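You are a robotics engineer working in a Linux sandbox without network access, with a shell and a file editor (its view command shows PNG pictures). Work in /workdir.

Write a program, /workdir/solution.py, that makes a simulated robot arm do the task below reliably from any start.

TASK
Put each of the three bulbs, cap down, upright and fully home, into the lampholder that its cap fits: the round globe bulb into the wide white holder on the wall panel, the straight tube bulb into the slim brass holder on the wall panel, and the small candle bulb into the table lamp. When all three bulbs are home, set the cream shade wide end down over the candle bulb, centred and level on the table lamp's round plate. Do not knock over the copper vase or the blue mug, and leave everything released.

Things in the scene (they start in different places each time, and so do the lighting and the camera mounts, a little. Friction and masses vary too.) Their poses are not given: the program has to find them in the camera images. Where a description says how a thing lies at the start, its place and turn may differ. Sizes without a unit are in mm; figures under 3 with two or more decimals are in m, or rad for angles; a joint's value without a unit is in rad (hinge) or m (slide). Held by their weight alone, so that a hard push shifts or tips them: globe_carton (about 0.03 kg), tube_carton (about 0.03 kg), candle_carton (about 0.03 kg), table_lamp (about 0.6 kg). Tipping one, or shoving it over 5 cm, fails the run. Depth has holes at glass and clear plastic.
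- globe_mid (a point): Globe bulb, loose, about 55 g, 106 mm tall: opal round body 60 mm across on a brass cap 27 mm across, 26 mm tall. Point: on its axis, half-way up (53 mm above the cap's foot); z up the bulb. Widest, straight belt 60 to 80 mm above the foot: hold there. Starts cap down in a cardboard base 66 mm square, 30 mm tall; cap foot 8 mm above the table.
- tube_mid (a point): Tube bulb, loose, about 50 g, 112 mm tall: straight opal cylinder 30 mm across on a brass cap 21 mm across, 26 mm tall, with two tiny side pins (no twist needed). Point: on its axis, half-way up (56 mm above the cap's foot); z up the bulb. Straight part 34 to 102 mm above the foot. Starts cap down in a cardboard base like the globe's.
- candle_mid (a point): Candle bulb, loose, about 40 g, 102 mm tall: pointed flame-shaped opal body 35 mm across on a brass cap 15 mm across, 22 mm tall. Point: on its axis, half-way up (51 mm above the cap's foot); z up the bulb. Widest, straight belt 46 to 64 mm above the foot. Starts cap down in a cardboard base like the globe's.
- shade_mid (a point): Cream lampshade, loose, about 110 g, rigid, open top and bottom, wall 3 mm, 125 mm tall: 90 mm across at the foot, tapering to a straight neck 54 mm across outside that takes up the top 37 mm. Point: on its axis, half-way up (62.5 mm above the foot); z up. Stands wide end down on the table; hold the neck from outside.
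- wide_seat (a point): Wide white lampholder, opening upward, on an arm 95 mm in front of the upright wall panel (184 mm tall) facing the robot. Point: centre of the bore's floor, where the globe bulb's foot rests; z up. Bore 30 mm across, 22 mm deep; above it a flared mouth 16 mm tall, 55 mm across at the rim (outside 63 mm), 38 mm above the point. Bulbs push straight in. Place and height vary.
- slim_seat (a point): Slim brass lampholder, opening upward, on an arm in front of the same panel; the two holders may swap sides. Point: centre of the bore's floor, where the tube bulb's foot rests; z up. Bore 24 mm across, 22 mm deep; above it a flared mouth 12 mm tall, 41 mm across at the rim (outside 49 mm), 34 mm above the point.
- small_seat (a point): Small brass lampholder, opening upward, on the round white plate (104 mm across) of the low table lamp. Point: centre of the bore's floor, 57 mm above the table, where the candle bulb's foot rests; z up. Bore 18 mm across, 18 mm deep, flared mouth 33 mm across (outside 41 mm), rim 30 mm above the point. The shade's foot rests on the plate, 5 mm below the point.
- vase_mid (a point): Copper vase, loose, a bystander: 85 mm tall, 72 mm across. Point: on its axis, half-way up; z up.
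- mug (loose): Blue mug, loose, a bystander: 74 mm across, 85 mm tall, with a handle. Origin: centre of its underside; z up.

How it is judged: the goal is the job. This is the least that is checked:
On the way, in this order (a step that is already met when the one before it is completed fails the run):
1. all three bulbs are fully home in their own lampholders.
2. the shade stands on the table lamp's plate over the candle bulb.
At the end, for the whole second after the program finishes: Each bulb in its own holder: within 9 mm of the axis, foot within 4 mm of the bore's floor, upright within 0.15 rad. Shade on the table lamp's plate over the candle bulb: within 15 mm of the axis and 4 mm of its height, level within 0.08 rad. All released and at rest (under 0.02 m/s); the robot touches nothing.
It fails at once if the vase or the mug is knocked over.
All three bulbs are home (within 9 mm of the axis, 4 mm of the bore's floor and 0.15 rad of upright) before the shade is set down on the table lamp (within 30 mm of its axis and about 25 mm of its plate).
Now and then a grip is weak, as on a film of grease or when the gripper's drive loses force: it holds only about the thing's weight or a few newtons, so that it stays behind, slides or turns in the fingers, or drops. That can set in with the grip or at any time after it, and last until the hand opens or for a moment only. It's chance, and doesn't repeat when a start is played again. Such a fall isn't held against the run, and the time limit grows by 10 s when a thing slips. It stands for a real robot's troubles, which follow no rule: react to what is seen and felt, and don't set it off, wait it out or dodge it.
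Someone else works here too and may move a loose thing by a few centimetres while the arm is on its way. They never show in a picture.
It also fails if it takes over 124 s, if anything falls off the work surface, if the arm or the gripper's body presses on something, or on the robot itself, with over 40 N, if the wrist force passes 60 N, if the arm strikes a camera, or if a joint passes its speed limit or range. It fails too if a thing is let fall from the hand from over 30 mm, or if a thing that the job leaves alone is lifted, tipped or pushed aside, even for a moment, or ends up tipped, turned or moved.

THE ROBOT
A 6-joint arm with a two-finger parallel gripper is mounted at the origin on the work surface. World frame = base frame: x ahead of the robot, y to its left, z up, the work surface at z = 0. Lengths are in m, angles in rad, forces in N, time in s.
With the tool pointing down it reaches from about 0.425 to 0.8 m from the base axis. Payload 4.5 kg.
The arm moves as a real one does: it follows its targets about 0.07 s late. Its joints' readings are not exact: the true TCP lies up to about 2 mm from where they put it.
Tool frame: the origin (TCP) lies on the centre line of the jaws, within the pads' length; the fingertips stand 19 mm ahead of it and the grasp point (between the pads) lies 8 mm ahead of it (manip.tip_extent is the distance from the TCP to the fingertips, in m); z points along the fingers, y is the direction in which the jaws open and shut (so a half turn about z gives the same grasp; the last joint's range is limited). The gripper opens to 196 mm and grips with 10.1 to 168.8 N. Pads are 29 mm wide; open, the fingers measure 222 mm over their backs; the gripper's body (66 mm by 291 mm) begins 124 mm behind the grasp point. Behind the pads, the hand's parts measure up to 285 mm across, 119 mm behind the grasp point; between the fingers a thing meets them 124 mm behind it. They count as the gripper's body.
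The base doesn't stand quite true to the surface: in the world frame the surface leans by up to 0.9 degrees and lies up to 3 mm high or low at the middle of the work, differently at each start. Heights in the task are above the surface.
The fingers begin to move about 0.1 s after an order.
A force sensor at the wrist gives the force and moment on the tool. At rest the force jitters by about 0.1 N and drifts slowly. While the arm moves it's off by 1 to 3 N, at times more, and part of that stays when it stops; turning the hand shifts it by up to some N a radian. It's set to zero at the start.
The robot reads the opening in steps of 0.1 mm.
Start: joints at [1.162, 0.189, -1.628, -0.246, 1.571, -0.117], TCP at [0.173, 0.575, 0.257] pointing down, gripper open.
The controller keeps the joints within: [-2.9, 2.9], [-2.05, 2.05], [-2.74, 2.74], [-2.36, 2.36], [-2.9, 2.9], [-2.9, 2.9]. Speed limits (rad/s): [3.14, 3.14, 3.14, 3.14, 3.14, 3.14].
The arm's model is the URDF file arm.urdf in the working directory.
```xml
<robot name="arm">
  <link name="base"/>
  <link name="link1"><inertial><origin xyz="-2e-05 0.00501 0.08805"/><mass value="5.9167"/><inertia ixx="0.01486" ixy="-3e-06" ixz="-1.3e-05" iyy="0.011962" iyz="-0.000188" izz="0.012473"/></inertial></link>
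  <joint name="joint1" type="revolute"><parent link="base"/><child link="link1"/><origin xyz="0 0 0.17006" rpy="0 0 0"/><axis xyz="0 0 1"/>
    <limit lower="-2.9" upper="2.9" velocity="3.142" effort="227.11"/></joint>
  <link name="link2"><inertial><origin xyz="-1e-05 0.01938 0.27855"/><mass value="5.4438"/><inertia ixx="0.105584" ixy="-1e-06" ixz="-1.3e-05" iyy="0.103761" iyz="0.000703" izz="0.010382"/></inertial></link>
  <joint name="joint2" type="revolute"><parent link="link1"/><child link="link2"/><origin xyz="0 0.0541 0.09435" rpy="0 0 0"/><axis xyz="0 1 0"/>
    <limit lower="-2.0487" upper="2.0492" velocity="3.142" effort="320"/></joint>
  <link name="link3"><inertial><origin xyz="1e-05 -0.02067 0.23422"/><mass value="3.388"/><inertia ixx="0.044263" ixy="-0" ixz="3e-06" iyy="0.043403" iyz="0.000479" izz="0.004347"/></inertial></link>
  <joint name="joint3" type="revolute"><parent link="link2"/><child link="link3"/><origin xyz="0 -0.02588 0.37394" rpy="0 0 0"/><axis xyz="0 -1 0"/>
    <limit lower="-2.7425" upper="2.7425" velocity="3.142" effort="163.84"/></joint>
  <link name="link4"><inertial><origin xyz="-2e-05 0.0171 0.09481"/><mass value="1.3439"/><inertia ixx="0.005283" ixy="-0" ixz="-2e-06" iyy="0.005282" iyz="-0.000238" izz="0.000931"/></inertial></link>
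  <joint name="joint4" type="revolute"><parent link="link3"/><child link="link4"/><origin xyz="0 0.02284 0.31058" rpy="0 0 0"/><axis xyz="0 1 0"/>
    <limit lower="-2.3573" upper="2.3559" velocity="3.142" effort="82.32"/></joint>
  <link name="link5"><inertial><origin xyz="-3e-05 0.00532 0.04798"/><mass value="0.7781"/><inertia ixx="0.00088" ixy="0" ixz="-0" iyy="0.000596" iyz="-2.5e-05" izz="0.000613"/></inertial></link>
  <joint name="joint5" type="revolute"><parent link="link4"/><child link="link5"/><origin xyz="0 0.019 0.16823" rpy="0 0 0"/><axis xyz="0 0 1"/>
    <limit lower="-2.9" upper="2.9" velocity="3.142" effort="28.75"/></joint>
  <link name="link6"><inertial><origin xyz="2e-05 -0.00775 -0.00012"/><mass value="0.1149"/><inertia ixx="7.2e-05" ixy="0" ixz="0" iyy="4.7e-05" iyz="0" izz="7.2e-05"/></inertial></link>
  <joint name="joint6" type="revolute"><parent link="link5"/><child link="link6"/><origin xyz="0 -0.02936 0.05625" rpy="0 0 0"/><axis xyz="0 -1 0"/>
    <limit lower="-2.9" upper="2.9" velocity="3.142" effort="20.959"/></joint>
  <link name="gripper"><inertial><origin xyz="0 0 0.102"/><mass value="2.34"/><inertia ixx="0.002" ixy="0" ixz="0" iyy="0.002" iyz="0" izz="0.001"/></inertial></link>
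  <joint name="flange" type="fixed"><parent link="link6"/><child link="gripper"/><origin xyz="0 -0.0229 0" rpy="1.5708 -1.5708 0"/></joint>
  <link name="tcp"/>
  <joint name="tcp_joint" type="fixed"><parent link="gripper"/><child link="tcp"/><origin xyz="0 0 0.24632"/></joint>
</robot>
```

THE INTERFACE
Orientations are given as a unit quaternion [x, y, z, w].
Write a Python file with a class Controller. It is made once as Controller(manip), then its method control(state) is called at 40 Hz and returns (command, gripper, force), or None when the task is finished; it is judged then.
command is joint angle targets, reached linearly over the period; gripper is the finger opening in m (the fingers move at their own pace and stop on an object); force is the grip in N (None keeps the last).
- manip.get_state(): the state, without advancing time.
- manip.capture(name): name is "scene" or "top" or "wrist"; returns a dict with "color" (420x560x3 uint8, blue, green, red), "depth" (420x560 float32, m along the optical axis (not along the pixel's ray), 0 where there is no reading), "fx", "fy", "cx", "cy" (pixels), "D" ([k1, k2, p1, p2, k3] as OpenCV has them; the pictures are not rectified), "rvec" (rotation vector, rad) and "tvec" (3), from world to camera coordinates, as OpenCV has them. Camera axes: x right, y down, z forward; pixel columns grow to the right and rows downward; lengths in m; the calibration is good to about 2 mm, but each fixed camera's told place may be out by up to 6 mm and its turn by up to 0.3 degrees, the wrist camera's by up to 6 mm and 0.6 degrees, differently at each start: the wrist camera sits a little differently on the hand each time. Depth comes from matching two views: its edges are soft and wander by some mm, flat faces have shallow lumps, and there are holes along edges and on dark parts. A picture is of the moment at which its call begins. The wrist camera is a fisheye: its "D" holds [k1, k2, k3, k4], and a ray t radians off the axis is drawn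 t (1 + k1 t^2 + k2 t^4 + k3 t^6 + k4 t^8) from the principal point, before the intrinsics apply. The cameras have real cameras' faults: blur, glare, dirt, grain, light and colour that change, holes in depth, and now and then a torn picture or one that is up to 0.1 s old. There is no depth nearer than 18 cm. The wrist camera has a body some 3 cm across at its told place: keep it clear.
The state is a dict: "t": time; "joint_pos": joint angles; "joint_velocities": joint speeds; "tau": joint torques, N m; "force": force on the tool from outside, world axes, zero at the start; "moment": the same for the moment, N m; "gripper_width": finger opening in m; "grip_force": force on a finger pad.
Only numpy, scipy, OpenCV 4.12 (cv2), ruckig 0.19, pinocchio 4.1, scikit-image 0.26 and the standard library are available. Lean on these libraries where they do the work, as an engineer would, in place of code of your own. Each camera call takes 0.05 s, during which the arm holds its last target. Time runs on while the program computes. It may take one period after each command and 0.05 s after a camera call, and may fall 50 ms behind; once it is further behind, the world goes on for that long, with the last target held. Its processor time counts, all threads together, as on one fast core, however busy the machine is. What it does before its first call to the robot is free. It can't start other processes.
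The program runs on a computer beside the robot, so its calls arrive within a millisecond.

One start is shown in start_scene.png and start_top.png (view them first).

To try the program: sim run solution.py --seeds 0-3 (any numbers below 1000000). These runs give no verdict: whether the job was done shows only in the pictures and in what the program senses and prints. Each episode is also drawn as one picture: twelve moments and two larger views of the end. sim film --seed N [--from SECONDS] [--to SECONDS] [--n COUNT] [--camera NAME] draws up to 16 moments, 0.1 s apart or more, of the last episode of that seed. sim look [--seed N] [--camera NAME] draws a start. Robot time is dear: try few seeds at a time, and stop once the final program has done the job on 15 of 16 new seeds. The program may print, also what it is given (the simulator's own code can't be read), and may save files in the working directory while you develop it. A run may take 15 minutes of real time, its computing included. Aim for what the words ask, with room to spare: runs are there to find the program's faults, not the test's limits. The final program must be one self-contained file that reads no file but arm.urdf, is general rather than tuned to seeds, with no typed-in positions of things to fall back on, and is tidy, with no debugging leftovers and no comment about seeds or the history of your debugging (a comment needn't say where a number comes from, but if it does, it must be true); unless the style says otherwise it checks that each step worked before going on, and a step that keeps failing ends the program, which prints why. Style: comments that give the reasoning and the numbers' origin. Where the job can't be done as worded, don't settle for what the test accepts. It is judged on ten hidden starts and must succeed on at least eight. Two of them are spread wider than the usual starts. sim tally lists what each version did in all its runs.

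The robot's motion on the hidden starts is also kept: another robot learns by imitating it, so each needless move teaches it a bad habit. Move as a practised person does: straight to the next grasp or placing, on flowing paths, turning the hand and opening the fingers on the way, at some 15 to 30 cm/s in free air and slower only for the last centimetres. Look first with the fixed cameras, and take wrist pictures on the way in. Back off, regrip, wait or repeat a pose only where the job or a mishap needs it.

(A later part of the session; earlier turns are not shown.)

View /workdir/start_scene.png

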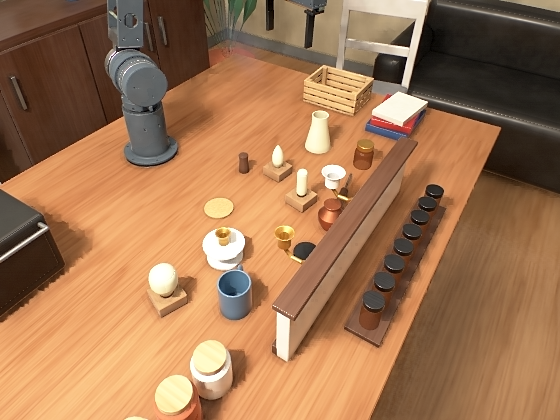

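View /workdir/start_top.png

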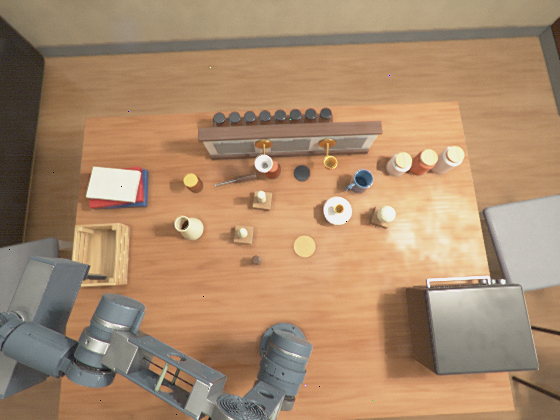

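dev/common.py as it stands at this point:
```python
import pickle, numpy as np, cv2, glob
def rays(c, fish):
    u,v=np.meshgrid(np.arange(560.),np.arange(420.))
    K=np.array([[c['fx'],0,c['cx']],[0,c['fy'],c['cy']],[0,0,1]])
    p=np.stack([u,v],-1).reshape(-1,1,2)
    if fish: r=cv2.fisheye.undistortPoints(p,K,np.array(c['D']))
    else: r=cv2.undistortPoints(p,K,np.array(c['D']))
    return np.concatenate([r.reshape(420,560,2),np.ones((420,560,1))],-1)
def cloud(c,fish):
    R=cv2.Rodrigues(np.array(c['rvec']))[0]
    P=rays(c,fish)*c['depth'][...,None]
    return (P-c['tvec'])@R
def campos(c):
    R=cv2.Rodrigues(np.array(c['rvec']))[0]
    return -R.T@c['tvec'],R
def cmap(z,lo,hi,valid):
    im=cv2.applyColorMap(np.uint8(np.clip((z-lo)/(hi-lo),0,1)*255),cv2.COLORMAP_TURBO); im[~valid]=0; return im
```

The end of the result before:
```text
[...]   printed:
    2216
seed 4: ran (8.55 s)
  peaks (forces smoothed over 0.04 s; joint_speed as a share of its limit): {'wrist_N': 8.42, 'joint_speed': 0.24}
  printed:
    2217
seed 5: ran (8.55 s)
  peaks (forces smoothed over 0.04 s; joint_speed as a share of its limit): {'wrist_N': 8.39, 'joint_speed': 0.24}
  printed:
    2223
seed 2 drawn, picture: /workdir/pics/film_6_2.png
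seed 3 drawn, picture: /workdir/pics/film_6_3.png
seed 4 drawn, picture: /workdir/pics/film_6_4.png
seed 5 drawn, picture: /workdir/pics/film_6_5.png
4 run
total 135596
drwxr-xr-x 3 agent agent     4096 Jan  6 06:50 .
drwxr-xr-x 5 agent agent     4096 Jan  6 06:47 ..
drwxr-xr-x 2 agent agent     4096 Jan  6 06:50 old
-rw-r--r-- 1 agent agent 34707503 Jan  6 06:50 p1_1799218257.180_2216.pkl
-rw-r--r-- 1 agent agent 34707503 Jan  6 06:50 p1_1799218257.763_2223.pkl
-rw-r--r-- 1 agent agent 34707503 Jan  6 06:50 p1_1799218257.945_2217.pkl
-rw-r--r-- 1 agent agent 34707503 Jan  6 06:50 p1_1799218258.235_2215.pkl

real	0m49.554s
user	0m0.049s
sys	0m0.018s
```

```bash
cd /workdir/data; mv *_2215.pkl p1_2.pkl; mv *_2216.pkl p1_3.pkl; mv *_2217.pkl p1_4.pkl; mv *_2223.pkl p1_5.pkl; cd ../dev; cat > v1.py <<'E'
from common import *
import sys
for s in (2,3,4,5):
    d=pickle.load(open(f'../data/p1_{s}.pkl','rb'))
    ims=[]
    for n,c,st,tag in d['caps']:
        if tag=='still':
            P=cloud(c,True)
            ims.append(np.hstack([c['color'][:290],cmap(P[...,2],-.02,.2,c['depth']>0)[:290],cmap(c['depth'],.18,.27,c['depth']>0)[:290]]))
    cv2.imwrite(f'../pics/w{s}.png',np.vstack(ims))
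E
python3 v1.py; python3 -c "import matplotlib; print(matplotlib.__version__)"
```

View /workdir/pics/w2.png

View /workdir/pics/film_6_3.png

```text
Traceback (most recent call last):
  File "<string>", line 1, in <module>
    import matplotlib; print(matplotlib.__version__)
    ^^^^^^^^^^^^^^^^^
ModuleNotFoundError: No module named 'matplotlib'
```

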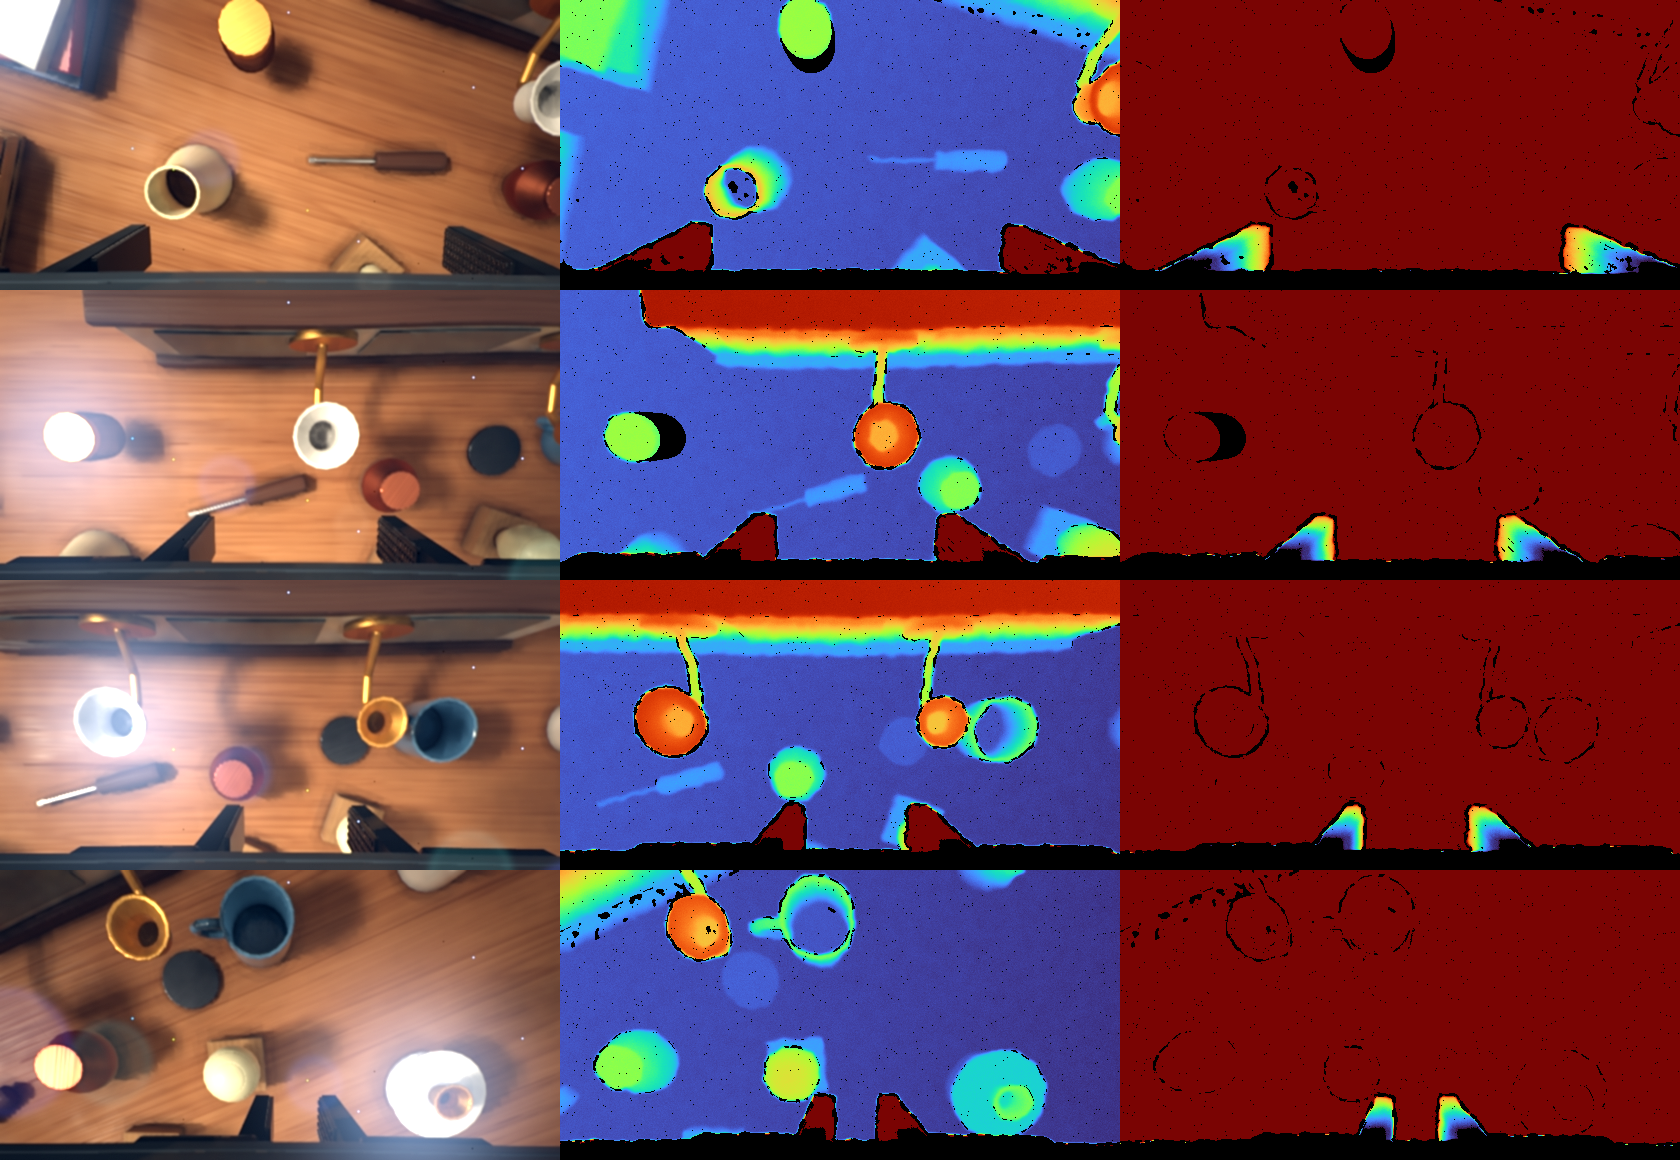

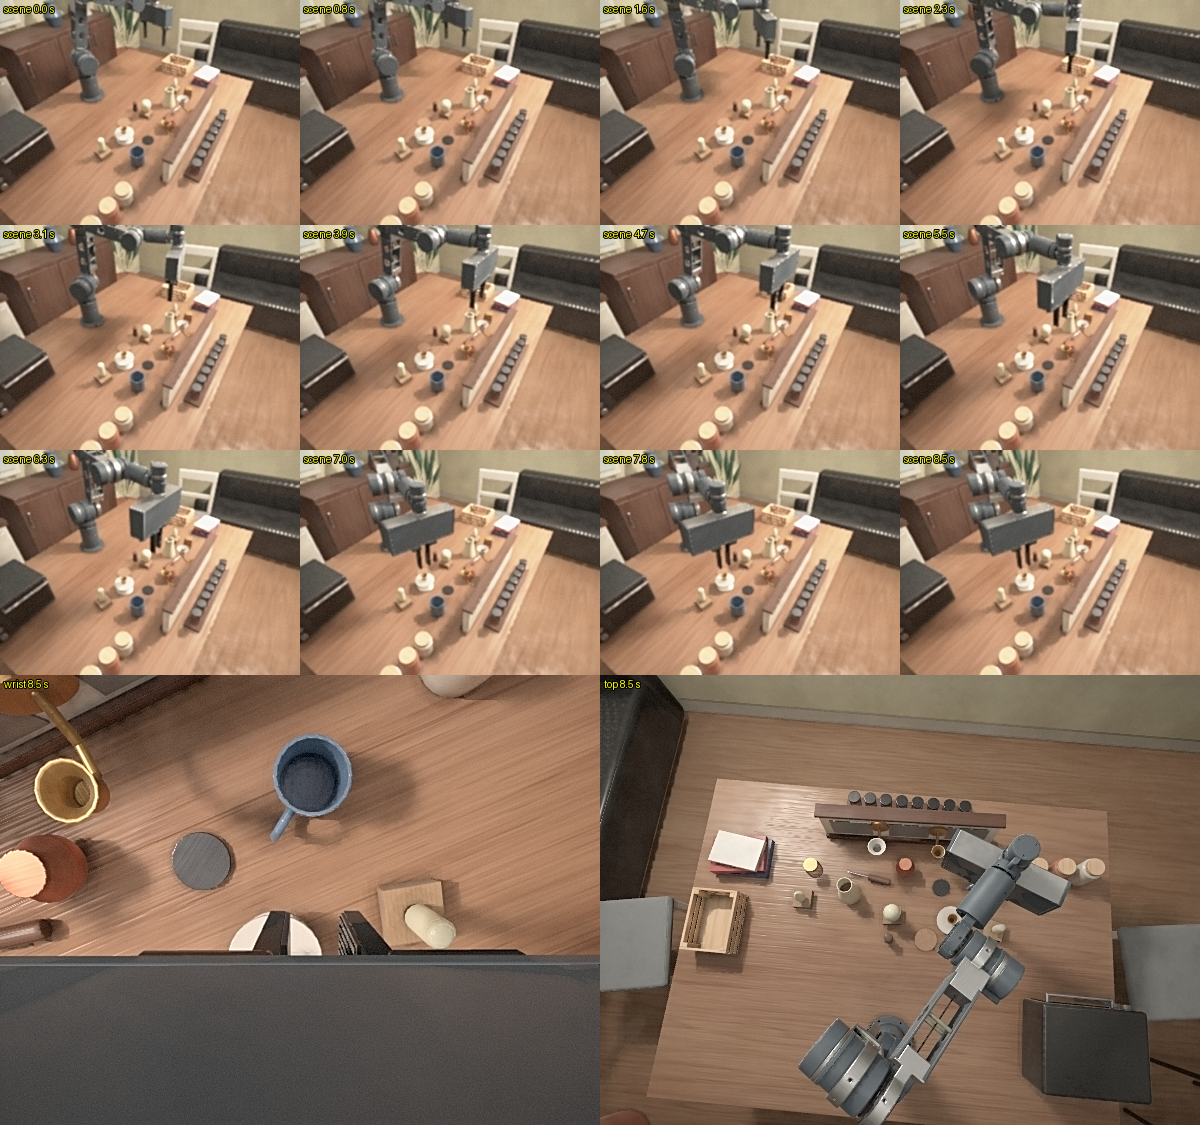

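```bash
cd /workdir/dev; cat >> common.py <<'E'
import pinocchio as pin
M=pin.buildModelFromUrdf('/workdir/arm.urdf');D=M.createData();F=M.getFrameId('tcp')
def fk(q):
    pin.framesForwardKinematics(M,D,np.array(q));return D.oMf[F].copy()
np.set_printoptions(precision=4,suppress=True,linewidth=200)
def scatter(pts,lo,hi,scale,col=None,im=None):
    W,H=((np.array(hi)-lo)*scale).astype(int)
    if im is None:
        im=np.full((H,W,3),255,np.uint8)
        for a in np.arange(np.ceil(lo[0]*100)/100,hi[0],.01): im[:,min(W-1,int((a-lo[0])*scale))]=(150,150,255) if abs(a)<1e-6 else 220
        for a in np.arange(np.ceil(lo[1]*100)/100,hi[1],.01): im[min(H-1,H-1-int((a-lo[1])*scale))]=(150,150,255) if abs(a)<1e-6 else 220
    ij=((pts-lo)*scale).astype(int);ok=(ij>=0).all(1)&(ij[:,0]<W)&(ij[:,1]<H)
    im[H-1-ij[ok,1],ij[ok,0]]=(0,0,0) if col is None else col
    return im
E
cat > v2.py <<'E'
from common import *
d=pickle.load(open('../data/p1_2.pkl','rb'))
pp=None
for st,r in d['log'][:130]:
    p=fk(st['joint_pos']).translation; c=fk(r[0]).translation
    v=0 if pp is None else np.linalg.norm(p-pp[0])/(st['t']-pp[1]); pp=(p,st['t'])
    print('%.3f'%st['t'],p,(c-p)*1000,'%.3f'%v,st['force'].round(1),st['gripper_width'])
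for n,c,st,tag in d['caps']:
    if n=='wrist':
        T=fk(st['joint_pos']);p,R=campos(c);print(st['t'],tag,T.rotation.T@(p-T.translation))
cols=[(255,0,0),(0,160,0),(0,0,255),(0,0,0)]
rows=[]
for k in (0,2):
  a=b=e=None
  for s,col in zip((2,3,4,5),cols):
    d=pickle.load(open(f'../data/p1_{s}.pkl','rb'))
    n,c,st,tag=[x for x in d['caps'] if x[3]=='still'][k]
    T=fk(st['joint_pos']);P=(cloud(c,True)[c['depth']>0]-T.translation)@T.rotation
    P=P[P[:,2]<.04]; P[:,1]-=np.sign(P[:,1])*(st['gripper_width']/2-.02)
    a=scatter(P[:,[1,0]],(-.05,-.03),(.05,.04),6000,col,a);b=scatter(P[:,[1,2]],(-.05,-.04),(.05,.03),6000,col,b);e=scatter(P[:,[0,2]],(-.05,-.04),(.05,.03),6000,col,e)
  rows.append(np.hstack([x[:419] for x in (a,b,e)]))
cv2.imwrite('../pics/t.png',np.vstack(rows))
E
python3 v2.py
```

View /workdir/pics/t.png

```text
0.000 [0.1725 0.5745 0.2574] [ 0.0047 -0.0047  0.0002] 0.000 [0. 0. 0.] 0.19653099999999998
0.325 [0.1725 0.5745 0.2574] [ 0.0331 -0.0423 -0.0534] 0.000 [ 0.1  0.1 -0.1] 0.19653099999999998
0.350 [0.1725 0.5745 0.2574] [ 0.1184 -0.1265 -0.0676] 0.001 [-0.1 -0.2 -0.3] 0.19653099999999998
0.375 [0.1725 0.5745 0.2575] [ 0.28   -0.2912 -0.115 ] 0.002 [ 0.1  0.  -0.4] 0.19653099999999998
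0.400 [0.1725 0.5745 0.2575] [ 0.5465 -0.5528 -0.1691] 0.003 [ 0.  -0.1 -0.2] 0.19653099999999998
0.425 [0.1725 0.5745 0.2576] [ 0.9253 -0.9309 -0.2396] 0.003 [-0.6  0.  -0.5] 0.196233
0.450 [0.1726 0.5745 0.2577] [ 1.3644 -1.3973 -0.3328] 0.006 [-0.2  0.3 -0.2] 0.196233
0.475 [0.1728 0.5743 0.2578] [ 1.8574 -1.9162 -0.3951] 0.010 [-0.1  0.9 -0. ] 0.19608399999999998
0.500 [0.1731 0.574  0.2579] [ 2.402  -2.4706 -0.4077] 0.017 [-0.6  0.4  0.1] 0.19608399999999998
0.525 [0.1736 0.5736 0.2579] [ 3.0001 -3.0589 -0.381 ] 0.025 [-0.7  0.2  0. ] 0.19608399999999998
0.550 [0.1741 0.573  0.2579] [ 3.6409 -3.6739 -0.3238] 0.034 [-0.4  0.8  0.6] 0.19608399999999998
0.575 [0.1749 0.5722 0.2579] [ 4.3262 -4.3224 -0.2446] 0.043 [-0.7  1.2  0.5] 0.19608399999999998
0.600 [0.1758 0.5713 0.2578] [ 5.0439 -5.0033 -0.157 ] 0.054 [-1.2  1.  -0.3] 0.195935
0.675 [0.1786 0.5685 0.2579] [ 4.1227 -4.1114 -0.1136] 0.052 [ 0.   0.7 -0.5] 0.195935
0.700 [0.1793 0.5678 0.2579] [ 5.5434 -5.5196 -0.0352] 0.039 [-0.7  2.2  0.1] 0.195935
0.725 [0.1804 0.5667 0.2579] [ 6.8044 -6.7498  0.0573] 0.062 [-1.8  1.1  0.3] 0.195935
0.750 [0.1819 0.5652 0.2579] [ 7.8979 -7.7989  0.1567] 0.085 [-1.   0.6 -0.7] 0.195935
0.775 [0.1838 0.5633 0.2579] [ 8.8718 -8.7337  0.2474] 0.106 [-1.3  0.1  0.5] 0.195935
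0.800 [0.186  0.5612 0.2579] [ 9.7841 -9.6167  0.3201] 0.123 [-1.6  0.9  1.5] 0.195935
0.825 [0.1884 0.5587 0.258 ] [ 10.6523 -10.4732   0.3793] 0.138 [-0.4  0.9  1.2] 0.195935
0.850 [0.1911 0.556  0.2581] [ 11.4983 -11.3168   0.4235] 0.153 [-1.   0.8  0.1] 0.195935
0.875 [0.1941 0.5531 0.2582] [ 12.3265 -12.1528   0.4573] 0.167 [1.  0.2 0.6] 0.195935
0.900 [0.1973 0.5499 0.2583] [ 13.1477 -12.985    0.4858] 0.181 [ 0.  -0.7  0.4] 0.195935
0.925 [0.2008 0.5465 0.2585] [ 13.9589 -13.8104   0.51  ] 0.195 [-1.1  0.4  0.9] 0.195935
0.950 [0.2045 0.5429 0.2586] [ 14.7681 -14.6325   0.5291] 0.208 [-1.2  0.8  0.3] 0.195935
1.025 [0.2139 0.5338 0.2591] [ 10.0874 -10.2795   0.1919] 0.174 [ 1.7 -0.8  1.3] 0.195935
1.050 [0.2157 0.532  0.2592] [ 13.2061 -13.3311   0.284 ] 0.104 [-3.4  2.9  0.4] 0.195935
1.075 [0.2183 0.5292 0.2593] [ 15.7469 -15.6975   0.4249] 0.151 [-4.2  2.3  0.5] 0.195935
1.100 [0.222  0.5255 0.2594] [ 17.4755 -17.3062   0.5642] 0.207 [-2.6  2.   0.4] 0.195935
1.125 [0.2263 0.5212 0.2595] [ 18.6552 -18.433    0.6708] 0.247 [-1.6  1.3  0.5] 0.195935
1.150 [0.2311 0.5164 0.2596] [ 19.5695 -19.3249   0.7352] 0.271 [-1.8 -0.2  2. ] 0.195935
1.175 [0.2363 0.5113 0.2598] [ 20.3208 -20.0815   0.7679] 0.289 [-2.8 -0.2 -0.5] 0.195935
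1.200 [0.2417 0.506  0.2601] [ 20.9751 -20.7538   0.7798] 0.304 [-2.7  0.1 -0.5] 0.195935
1.225 [0.2473 0.5004 0.2603] [ 21.5558 -21.3708   0.7797] 0.316 [-2.5 -1.8  0.3] 0.195935
1.250 [0.2531 0.4947 0.2606] [ 22.0726 -21.9576   0.7546] 0.326 [-1.  -0.7 -1.5] 0.195935
1.275 [0.2591 0.4889 0.2609] [ 22.529  -22.5177   0.7139] 0.336 [-2.2 -2.4  1.4] 0.195935
1.300 [0.2653 0.4829 0.2612] [ 22.9274 -23.0527   0.6517] 0.344 [-0.2 -2.7 -1. ] 0.195935
1.375 [0.2804 0.4686 0.2621] [ 14.4765 -15.32    -0.0458] 0.278 [ 2.2 -3.1 -1. ] 0.195935
1.400 [0.2832 0.4658 0.2623] [ 18.4955 -19.2565   0.0663] 0.156 [-3.8  3.  -2. ] 0.195935
1.425 [0.287  0.4619 0.2624] [ 21.5014 -22.103    0.2284] 0.219 [-4.8  2.7 -2.8] 0.195935
1.450 [0.2922 0.4567 0.2625] [ 23.2133 -23.7247   0.3606] 0.294 [-3.1  3.5 -3. ] 0.195935
1.475 [0.2982 0.4507 0.2627] [ 24.0971 -24.5801   0.4504] 0.341 [-0.5  1.6 -3.5] 0.195935
1.500 [0.3047 0.4442 0.2629] [ 24.5716 -25.068    0.4863] 0.365 [ 0.2 -0.8 -2.1] 0.195935
1.525 [0.3115 0.4376 0.2632] [ 24.8106 -25.3391   0.4877] 0.379 [ 0.8  0.6 -3.6] 0.195935
1.550 [0.3183 0.4308 0.2635] [ 24.8916 -25.4598   0.4718] 0.387 [ 0.2  1.1 -2.1] 0.195935
1.575 [0.3253 0.4239 0.2638] [ 24.8727 -25.4757   0.4491] 0.392 [-1.2  1.5  0.5] 0.195935
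1.600 [0.3323 0.417  0.2641] [ 24.7945 -25.4252   0.4221] 0.394 [ 0.3  1.8 -1. ] 0.195935
1.625 [0.3393 0.4101 0.2643] [ 24.674  -25.3184   0.4025] 0.395 [ 1.  -1.1 -1.9] 0.195935
1.650 [0.3463 0.4032 0.2646] [ 24.5081 -25.1635   0.3838] 0.394 [-0.7 -0.1 -0.5] 0.195935
1.725 [0.3627 0.3868 0.2653] [ 14.9407 -15.5359  -0.0243] 0.308 [ 2.4 -4.  -1.3] 0.195935
1.750 [0.3656 0.3839 0.2654] [ 18.7095 -19.2177   0.1325] 0.165 [-5.3  2.9 -0.8] 0.195935
1.775 [0.3696 0.3799 0.2655] [ 21.3005 -21.743    0.3027] 0.226 [-4.7  3.8 -0.1] 0.195935
1.800 [0.3747 0.3746 0.2654] [ 22.6039 -22.8337   0.5919] 0.296 [-3.6  2.7 -0.8] 0.195935
1.825 [0.3806 0.3685 0.2655] [ 23.1023 -23.0294   0.8192] 0.338 [ 0.7  1.2 -3.5] 0.195935
1.850 [0.3867 0.3622 0.2657] [ 23.1476 -22.8486   0.7764] 0.353 [-0.4  0.  -1.8] 0.195935
1.875 [0.3931 0.3558 0.2662] [ 22.8275 -22.5019   0.5787] 0.360 [-0.6 -1.6  1.7] 0.195935
1.900 [0.3995 0.3495 0.2666] [ 22.3026 -22.0239   0.3621] 0.361 [-1.2 -1.8  3.4] 0.195935
1.925 [0.4059 0.3433 0.267 ] [ 21.6914 -21.4602   0.1775] 0.356 [-2.9 -1.9  0.8] 0.195935
1.950 [0.4121 0.3371 0.2674] [ 21.0466 -20.8348   0.0496] 0.348 [-2.7 -0.8 -0. ] 0.195935
1.975 [0.4181 0.3312 0.2677] [ 20.3823 -20.1623  -0.0349] 0.339 [-1.5  0.5 -2.1] 0.195935
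2.000 [0.4239 0.3253 0.2679] [ 19.7014 -19.4558  -0.0874] 0.330 [-2.3  0.8 -0.6] 0.195935
2.075 [0.4369 0.3121 0.2684] [ 11.6494 -11.0973  -0.378 ] 0.248 [ 2.3 -3.1 -1.3] 0.195935
2.100 [0.4392 0.3098 0.2685] [ 14.107  -13.4974  -0.2558] 0.129 [-3.4  2.9 -1. ] 0.195935
2.125 [0.4422 0.3068 0.2685] [ 15.5658 -14.9983  -0.1736] 0.170 [-4.1  3.3 -0.8] 0.195935
2.150 [0.4461 0.303  0.2687] [ 15.9553 -15.4212  -0.1557] 0.218 [-2.5  0.9 -0.9] 0.195935
2.175 [0.4504 0.2988 0.2689] [ 15.6835 -15.1924  -0.1848] 0.242 [-0.6  1.7 -0.4] 0.195935
2.200 [0.4548 0.2945 0.2691] [ 15.0792 -14.6462  -0.2371] 0.247 [-0.6  1.2 -1.4] 0.195935
2.225 [0.4592 0.2902 0.2693] [ 14.3075 -13.9199  -0.2878] 0.243 [-0.   0.7 -1.2] 0.195935
2.250 [0.4633 0.2861 0.2694] [ 13.4595 -13.097   -0.3349] 0.234 [-1.2 -2.2  0.4] 0.195935
2.275 [0.4673 0.2822 0.2696] [ 12.5793 -12.2196  -0.3684] 0.223 [ 1.8 -1.9  0. ] 0.195935
2.300 [0.471  0.2785 0.2697] [ 11.6918 -11.3235  -0.3973] 0.210 [ 2.  -1.5  0. ] 0.195935
2.325 [0.4745 0.275  0.2699] [ 10.8011 -10.4189  -0.4201] 0.197 [ 0.8 -0.8 -0.9] 0.195935
2.350 [0.4777 0.2718 0.27  ] [ 9.9171 -9.5181 -0.4412] 0.183 [ 0.7 -0.4  0.2] 0.195935
2.425 [0.4844 0.2649 0.2701] [ 5.3264 -4.7902 -0.4916] 0.128 [ 0.2 -1.1  0.5] 0.195935
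2.450 [0.4855 0.2638 0.2701] [ 6.114  -5.5545 -0.3886] 0.062 [-2.4  0.7 -0.6] 0.195935
2.475 [0.4869 0.2625 0.27  ] [ 6.3727 -5.8268 -0.3081] 0.078 [-2.4  0.1 -0.8] 0.195935
2.500 [0.4886 0.2608 0.2701] [ 6.1326 -5.6322 -0.2663] 0.094 [-0.9 -0.5 -0.5] 0.195935
2.525 [0.4904 0.2592 0.2701] [ 5.6004 -5.1717 -0.2461] 0.098 [-0.5 -1.1  0.4] 0.195935
2.550 [0.4921 0.2575 0.2701] [ 4.9284 -4.5787 -0.2371] 0.094 [-1.  -1.3  0.5] 0.195935
2.575 [0.4936 0.2561 0.2701] [ 4.2146 -3.9342 -0.2272] 0.086 [ 0.1 -0.9  1.2] 0.195935
2.600 [0.495  0.2547 0.2702] [ 3.5131 -3.2855 -0.212 ] 0.076 [ 0.5 -1.3  0.4] 0.195935
2.625 [0.4962 0.2536 0.2701] [ 2.8556 -2.6626 -0.1845] 0.066 [ 0.3 -1.8  0.2] 0.195935
2.650 [0.4972 0.2526 0.2701] [ 2.2521 -2.08   -0.1593] 0.055 [ 0.4 -1.  -0.6] 0.195935
2.675 [0.498  0.2518 0.2701] [ 1.7128 -1.5589 -0.134 ] 0.045 [-0.7 -1.  -0.4] 0.195935
2.700 [0.4986 0.2512 0.2701] [ 1.2439 -1.1036 -0.1096] 0.035 [-0.3 -1.5  0.3] 0.195935
2.775 [0.4996 0.2503 0.2701] [ 0.3705 -0.2656 -0.0581] 0.018 [ 0.1 -0.2 -0.2] 0.195935
2.800 [0.4997 0.2502 0.27  ] [ 0.3013 -0.2078 -0.0463] 0.005 [-0.4 -0.4 -0.2] 0.195935
2.825 [0.4998 0.2501 0.27  ] [ 0.2181 -0.1349 -0.0418] 0.005 [-0.5 -0.7 -0.2] 0.195935
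2.850 [0.4999 0.2501 0.27  ] [ 0.1494 -0.0776 -0.0354] 0.004 [-0.4 -0.4 -0. ] 0.195935
2.875 [0.4999 0.25   0.27  ] [ 0.0983 -0.0443 -0.0395] 0.002 [-0.4 -0.5 -0.2] 0.195935
2.900 [0.4999 0.25   0.27  ] [ 0.0754 -0.0334 -0.0392] 0.001 [-0.5 -0.5 -0.2] 0.195935
2.925 [0.4999 0.25   0.27  ] [ 0.0662 -0.032  -0.0344] 0.000 [-0.5 -0.3 -0.1] 0.195935
2.950 [0.4999 0.25   0.27  ] [ 0.0604 -0.0358 -0.0355] 0.000 [-0.5 -0.7  0.1] 0.195935
2.975 [0.4999 0.25   0.27  ] [ 0.0573 -0.034  -0.0336] 0.000 [-0.4 -0.4  0. ] 0.195935
3.000 [0.4999 0.25   0.27  ] [ 0.0542 -0.0366 -0.0319] 0.000 [-0.3 -0.4  0.1] 0.195935
3.025 [0.4999 0.25   0.27  ] [ 0.0527 -0.037  -0.0287] 0.000 [-0.3 -0.5 -0.3] 0.195935
3.050 [0.5  0.25 0.27] [ 0.0649 -0.0612 -0.0228] 0.000 [-0.4 -0.5  0.1] 0.195935
3.125 [0.5  0.25 0.27] [ 0.1614 -0.2138  0.0151] 0.000 [-0.4 -0.4 -0.2] 0.195935
3.150 [0.5  0.25 0.27] [ 0.4171 -0.6037  0.0946] 0.000 [-0.2 -0.3 -0. ] 0.195935
3.175 [0.5  0.25 0.27] [ 0.8741 -1.2917  0.2355] 0.002 [-0.6 -0.2 -0.1] 0.195935
3.200 [0.5001 0.2499 0.27  ] [ 1.5427 -2.3003  0.4414] 0.006 [-1.  0.  0.] 0.195935
3.225 [0.5003 0.2496 0.2701] [ 2.4036 -3.5911  0.7097] 0.014 [-1.   0.  -0.3] 0.19444499999999998
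3.250 [0.5006 0.249  0.2702] [ 3.4256 -5.1202  1.0215] 0.027 [-1.6  0.6 -0.3] 0.19116699999999998
3.275 [0.5012 0.2481 0.2704] [ 4.5688 -6.8262  1.3738] 0.044 [-1.6  1.1 -1.2] 0.186995
3.300 [0.5021 0.2468 0.2706] [ 5.7876 -8.6535  1.7451] 0.064 [-1.4  0.3 -0.1] 0.182227
3.325 [0.5033 0.245  0.271 ] [  7.0452 -10.5429   2.1284] 0.088 [-1.4  0.6 -0.4] 0.17716099999999999
3.350 [0.5049 0.2427 0.2714] [  8.3058 -12.4505   2.5047] 0.113 [-0.8  0.5  0.4] 0.171946
3.375 [0.5068 0.2399 0.272 ] [  9.5446 -14.3278   2.8746] 0.139 [-2.7  1.   0.9] 0.16658199999999998
3.400 [0.509  0.2365 0.2727] [ 10.731  -16.1432   3.2226] 0.165 [-1.9  1.6 -0. ] 0.161069
3.425 [0.5117 0.2326 0.2735] [ 11.8455 -17.8597   3.5444] 0.191 [-2.8  1.2 -0.1] 0.155556
3.450 [0.5146 0.2282 0.2744] [ 12.8808 -19.4593   3.845 ] 0.216 [-2.2  2.9 -0. ] 0.15004299999999998
3.475 [0.5179 0.2233 0.2754] [ 13.8206 -20.9129   4.1165] 0.239 [-3.4  1.5 -0.9] 0.14453
3.500 [0.5215 0.218  0.2765] [ 14.6428 -22.1872   4.3534] 0.260 [-1.9  1.6  0.2] 0.139017
3.525 [0.5254 0.2122 0.2777] [ 15.3328 -23.2608   4.5489] 0.280 [-0.4  1.7  1.1] 0.13350399999999998
3.550 [0.5294 0.2061 0.2789] [ 15.8755 -24.1137   4.6991] 0.298 [-0.1  1.6 -0.2] 0.127991
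3.575 [0.5337 0.1997 0.2802] [ 16.2614 -24.7317   4.8034] 0.313 [0.2 1.2 0.8] 0.122329
3.600 [0.5382 0.1931 0.2815] [ 16.4899 -25.1041   4.8588] 0.325 [-1.8 -0.   0.6] 0.11741199999999999
3.625 [0.5428 0.1863 0.2829] [ 16.5502 -25.2202   4.8651] 0.334 [-1.8 -2.5 -0.1] 0.11443199999999999
3.650 [0.5474 0.1793 0.2843] [ 16.4452 -25.0795   4.8211] 0.339 [-0.3 -2.5 -0.1] 0.112644
3.675 [0.5521 0.1723 0.2857] [ 16.1758 -24.6863   4.7311] 0.341 [-1.8 -3.6  1.4] 0.11160099999999999
3.700 [0.5567 0.1653 0.2871] [ 15.7485 -24.0415   4.5945] 0.340 [-0.  -2.8  0.8] 0.110856
3.725 [0.5613 0.1584 0.2885] [ 15.1693 -23.159    4.4189] 0.335 [-1.4 -2.7  1.3] 0.11055799999999999
3.750 [0.5658 0.1517 0.2899] [ 14.4443 -22.0491   4.197 ] 0.328 [-0.7 -1.   1.4] 0.11026
3.775 [0.5701 0.1452 0.2912] [ 13.5875 -20.7329   3.9424] 0.317 [-1.8  0.4  0.8] 0.11026
3.800 [0.5742 0.139  0.2924] [ 12.6133 -19.2297   3.6538] 0.303 [ 0.5 -0.2  2.5] 0.11011099999999999
3.825 [0.5781 0.1331 0.2936] [ 11.5368 -17.5658   3.3418] 0.286 [ 0.3 -1.6  1.1] 0.11011099999999999
3.850 [0.5817 0.1276 0.2946] [ 10.3782 -15.7719   3.0058] 0.266 [-0.6 -2.2  3.2] 0.11011099999999999
3.875 [0.5851 0.1226 0.2956] [  9.1562 -13.8828   2.6527] 0.245 [-0.1 -1.3  2.3] 0.10996199999999999
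3.900 [0.5881 0.118  0.2965] [  7.8972 -11.9329   2.2964] 0.221 [ 0.  -1.5  1.5] 0.10996199999999999
3.925 [0.5907 0.114  0.2973] [ 6.6251 -9.9655  1.9322] 0.196 [ 1.2 -1.3  1.6] 0.10996199999999999
0.1 start [ 0.0656 -0.0088 -0.2269]
0.25 start [ 0.0656 -0.0088 -0.2269]
0.6 move [ 0.0656 -0.0088 -0.2269]
0.95 move [ 0.0656 -0.0088 -0.2269]
1.3 move [ 0.0656 -0.0088 -0.2269]
1.65 move [ 0.0656 -0.0088 -0.2269]
2.0 move [ 0.0656 -0.0088 -0.2269]
2.35 move [ 0.0656 -0.0088 -0.2269]
2.7 move [ 0.0656 -0.0088 -0.2269]
3.05 still [ 0.0656 -0.0088 -0.2269]
4.3 still [ 0.0656 -0.0088 -0.2269]
4.6 move [ 0.0656 -0.0088 -0.2269]
4.9 move [ 0.0656 -0.0088 -0.2269]
5.2 move [ 0.0656 -0.0088 -0.2269]
5.5 move [ 0.0656 -0.0088 -0.2269]
5.95 still [ 0.0656 -0.0088 -0.2269]
7.2 still [ 0.0656 -0.0088 -0.2269]
```

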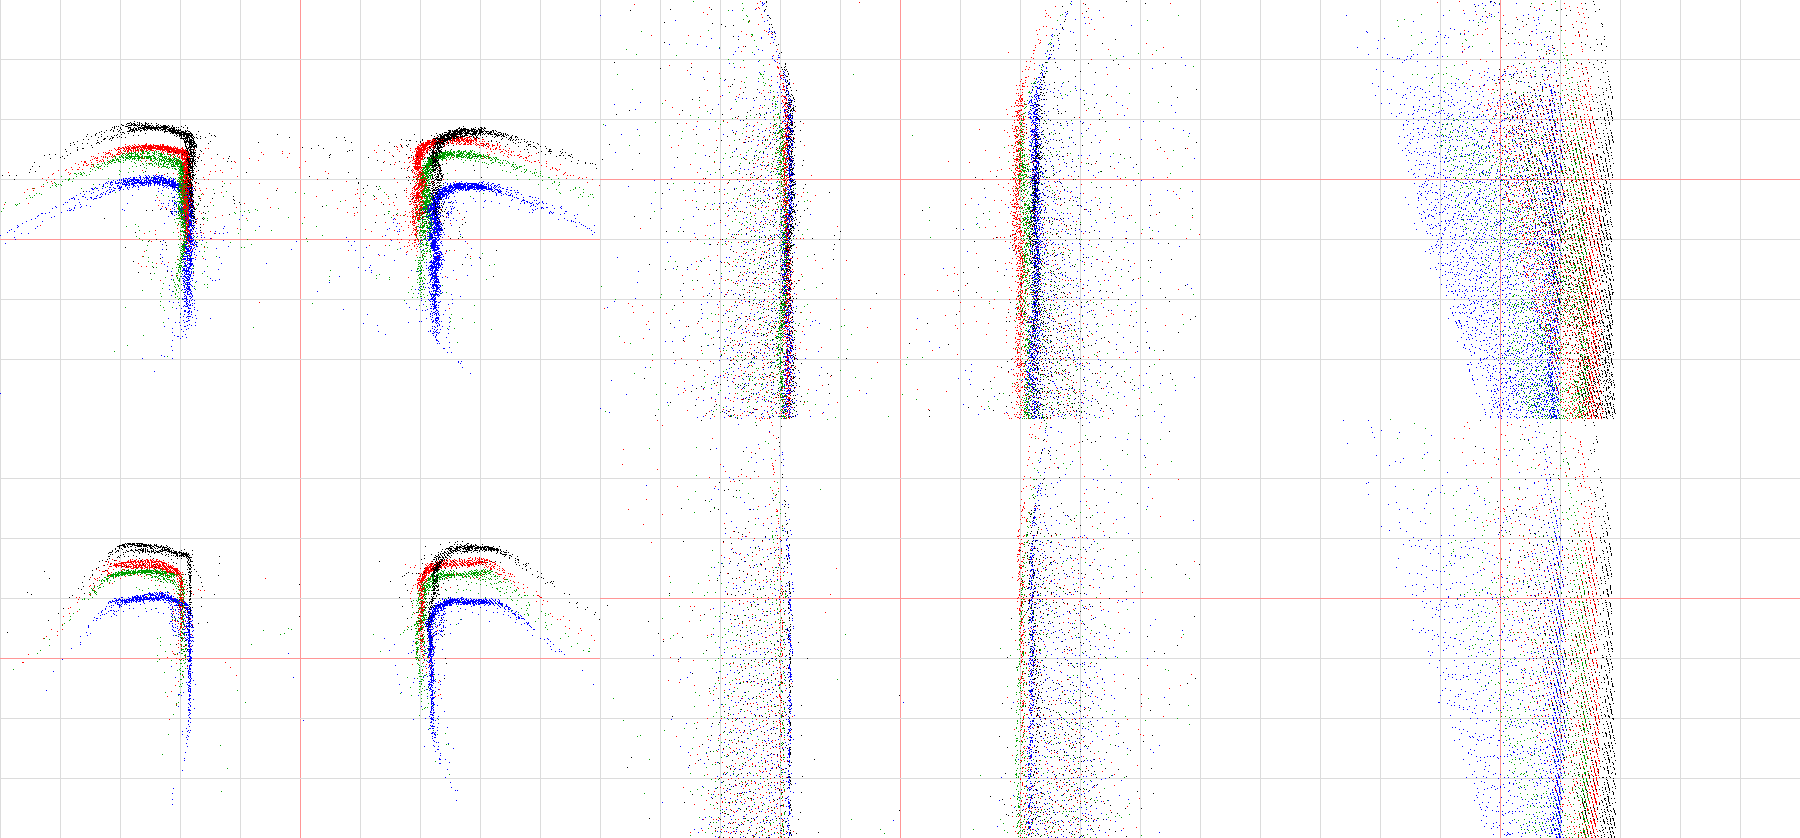

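```bash
cd /workdir/dev; cat >> common.py <<'E'
def plane(P):
    P=P[(abs(P[:,2])<.04)&(P[:,0]>.1)&(P[:,0]<.85)&(abs(P[:,1])<.6)]
    A=np.c_[P[:,:2],np.ones(len(P))];k=np.array([0,0,np.median(P[:,2])])
    for t in (.02,.012,.006,.005,.004):
        m=abs(P[:,2]-A@k)<t;k=np.linalg.lstsq(A[m],P[m,2],rcond=None)[0]
    return k
def level(P,k):
    Q=P.copy();Q[...,2]-=P[...,:2]@k[:2]+k[2];return Q
def hmap(P,res=.002,lo=(.3,-.55),hi=(.95,.55)):
    n=((np.array(hi)-lo)/res).astype(int);ij=((P[:,:2]-lo)/res).astype(int);ok=(ij>=0).all(1)&(ij<n).all(1)
    H=np.full(n,-1.);np.maximum.at(H,(ij[ok,0],ij[ok,1]),P[ok,2]);return H[::-1,::-1]
E
cat > v3.py <<'E'
from common import *
rows=[]
for s in (2,3,4,5):
    d=pickle.load(open(f'../data/p1_{s}.pkl','rb'));row=[]
    for name in ('top','scene','wrist'):
        Ps=[]
        for n,c,st,tag in d['caps']:
            if n==name:
                P=cloud(c,n=='wrist')[c['depth']>(.26 if n=='wrist' else 0)];k=plane(P);Ps.append(level(P,k));print(s,n,tag,k[:2]*57.3,(k@[.55,0,1])*1000,(k@np.r_[campos(c)[0][:2],1])*1000)
        H=hmap(np.vstack(Ps));H=cv2.dilate(H,np.ones((2,2)));row.append(cmap(H,0,.2,H>-.5))
    rows.append(np.hstack(row))
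cv2.imwrite('../pics/t.png',np.vstack(rows))
E
python3 v3.py
```

View /workdir/pics/t.png

```text
2 top start [0.3437 0.6052] 4.087606095777209 2.1150430280990835
2 top start [0.3211 0.5888] 4.079116042097323 2.232558750910397
2 scene start [0.192  0.9571] -1.0239456911054556 -12.64689992201332
2 scene start [0.165  0.9524] -1.1158258599523119 -12.877137979061741
2 wrist start [-0.0084  0.7514] -4.701809106014375 3.7439156181500395
2 wrist start [-0.016   0.7344] -4.617671186807013 3.6875316294447082
2 wrist move [-0.0058  0.7305] -4.513515000385891 3.636570710271566
2 wrist move [0.0039 0.7213] -4.2594464386174264 3.358194160113006
2 wrist move [0.0198 0.728 ] -4.012201482876257 2.7932028338621735
2 wrist move [0.0514 0.7567] -3.7772533310910803 2.0763492689502665
2 wrist move [0.0709 0.7711] -3.4889492342264683 1.338209655011793
2 wrist move [0.0939 0.7761] -3.243514535143968 0.8382278467692827
2 wrist move [0.0915 0.7803] -3.156363792038078 0.6600301693532934
2 wrist still [0.1043 0.7812] -3.1634566958823163 0.64294928224321
2 wrist still [0.1553 0.7727] -2.7559687220011786 -0.977444121617343
2 wrist move [0.165  0.7787] -2.7815668623123346 -1.0453077280093535
2 wrist move [0.189  0.7736] -2.6337301759956393 -1.4737450899329003
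2 wrist move [0.2433 0.7658] -2.449019595833562 -2.188469123146347
2 wrist move [0.2833 0.7568] -2.3315547593899923 -2.7639872250522437
2 wrist still [0.2937 0.7513] -2.3038658437453328 -2.9056837750757634
2 wrist still [0.3285 0.7072] -1.620414732999463 -4.841913235539266
3 top start [0.8105 0.0857] 0.9089751026649896 -3.5834791628516123
3 top start [0.7849 0.0893] 0.9025233756698343 -3.4500207133403133
3 scene start [0.9347 0.1831] -4.535423624728011 -0.24146274478714994
3 scene start [0.9193 0.1587] -4.766981038746053 -0.24916833896189255
3 wrist start [0.1664 0.4069] -3.3797451145412194 0.09805980983429355
3 wrist start [0.1514 0.3527] -2.958072885324855 0.010913285130600102
3 wrist move [0.169  0.3884] -3.171885464045705 0.0681211853121172
3 wrist move [0.1781 0.4501] -3.2966852541047706 0.44606932892161943
3 wrist move [0.1882 0.4996] -2.9711800714281353 1.0014587812734586
3 wrist move [0.2635 0.6553] -2.286228053325909 2.160511890360783
3 wrist move [0.3704 0.7787] -1.420200449849376 3.0662867490970576
3 wrist move [0.4478 0.8419] -0.6781633231662229 3.660818695720336
3 wrist move [0.4888 0.8702] -0.4314153633779407 3.8819818230945122
3 wrist still [0.4712 0.8674] -0.39094940828568114 3.897524726751436
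3 wrist still [0.6628 0.9399] 1.6246920868521952 4.744020392174764
3 wrist move [0.679  0.9381] 1.668613604015639 4.732297371294973
3 wrist move [0.7074 0.9388] 2.210416696813756 4.584136488564794
3 wrist move [0.7722 0.9277] 3.056990501719087 4.33408672486394
3 wrist move [0.7923 0.9266] 3.719745809524749 4.08549077362123
3 wrist still [0.8225 0.9204] 3.849410386454629 4.045255851802792
3 wrist still [1.0555 0.9063] 5.6729177661031285 1.698370828041718
4 top start [-0.5867 -0.1398] -1.1384137351831614 2.0875743841651486
4 top start [-0.6064 -0.1352] -1.0824695771129174 2.2482486749289636
4 scene start [-0.6492 -0.0526] 13.82756575105092 9.579335946520708
4 scene start [-0.6419 -0.0885] 13.727892850032426 10.013337236234538
4 wrist start [-1.0434 -0.1561] -0.693608578603705 4.246266882672171
4 wrist start [-1.0573 -0.1076] -1.1692239987305033 4.40191872313524
4 wrist move [-1.0442 -0.0974] -1.1717414788575686 4.367487599860305
4 wrist move [-1.0466 -0.0973] -0.92039236231224 4.058227305146214
4 wrist move [-1.0281  0.0022] -1.0292712949484546 3.598592696723116
4 wrist move [-0.9821  0.1211] -0.7348601297039702 3.008803787826444
4 wrist move [-0.9151  0.2229] -0.13668407164490504 2.4710183517417827
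4 wrist move [-0.8639  0.2746] 0.4529575337139137 2.1256811106576157
4 wrist move [-0.8339  0.2951] 0.6850980032448769 2.0003299580984533
4 wrist still [-0.8334  0.2994] 0.684081224854716 1.990934890879299
4 wrist still [-0.6205  0.3587] 2.3858658697122075 1.8141597829139673
4 wrist move [-0.6019  0.3582] 2.411786614112348 1.8388714150811967
4 wrist move [-0.5393  0.3556] 2.740967504675058 2.008817753239571
4 wrist move [-0.4969  0.3498] 3.3960905200801546 2.2909666566042635
4 wrist move [-0.471  0.346] 3.9005790773392457 2.496302229366181
4 wrist still [-0.4574  0.3483] 4.037588415934746 2.561573237985432
4 wrist still [-0.3683  0.3535] 5.145966768273027 3.40628731877907
5 top start [-0.0019  0.793 ] -0.009360920206333403 -0.23023327384844558
5 top start [0.0411 0.7806] 0.09505467284712406 -0.3554477985431216
5 scene start [-0.1759  0.6987] -0.8783950911591211 -11.952358418320047
5 scene start [-0.1259  0.6881] -1.1547780491134347 -11.714042843286144
5 wrist start [-0.392   0.9012] -7.468086307592497 5.1060095660863105
5 wrist start [-0.3903  0.885 ] -7.292904235743908 5.089827740479731
5 wrist move [-0.3962  0.9516] -7.902842115823976 5.17218719695217
5 wrist move [-0.3596  1.0013] -7.905332972859345 4.760585133143273
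5 wrist move [-0.3247  1.0212] -7.276006545701082 3.847077422011581
5 wrist move [-0.266   1.0756] -6.660379624612597 2.61842949416406
5 wrist move [-0.1996  1.1146] -5.910149671122728 1.4571298786302447
5 wrist move [-0.1531  1.1296] -5.409902081524086 0.6041633901778297
5 wrist move [-0.1222  1.1414] -5.254335579080017 0.2905469747628894
5 wrist still [-0.1223  1.1436] -5.268637767992734 0.2558372658158434
5 wrist still [-0.0069  1.1486] -4.225555183587746 -2.0616123392303196
5 wrist move [0.0173 1.1401] -4.226678888040381 -2.1381612096243887
5 wrist move [0.0632 1.1406] -3.944407413440573 -2.669517333620457
5 wrist move [0.1022 1.1335] -3.4405108309389547 -3.5740009981406566
5 wrist move [0.1348 1.1313] -3.083140141280788 -4.309555670782175
5 wrist still [0.1533 1.1315] -2.984837623454851 -4.47396757146958
5 wrist still [0.2512 1.0593] -1.6848242300759528 -6.568921608799161
```

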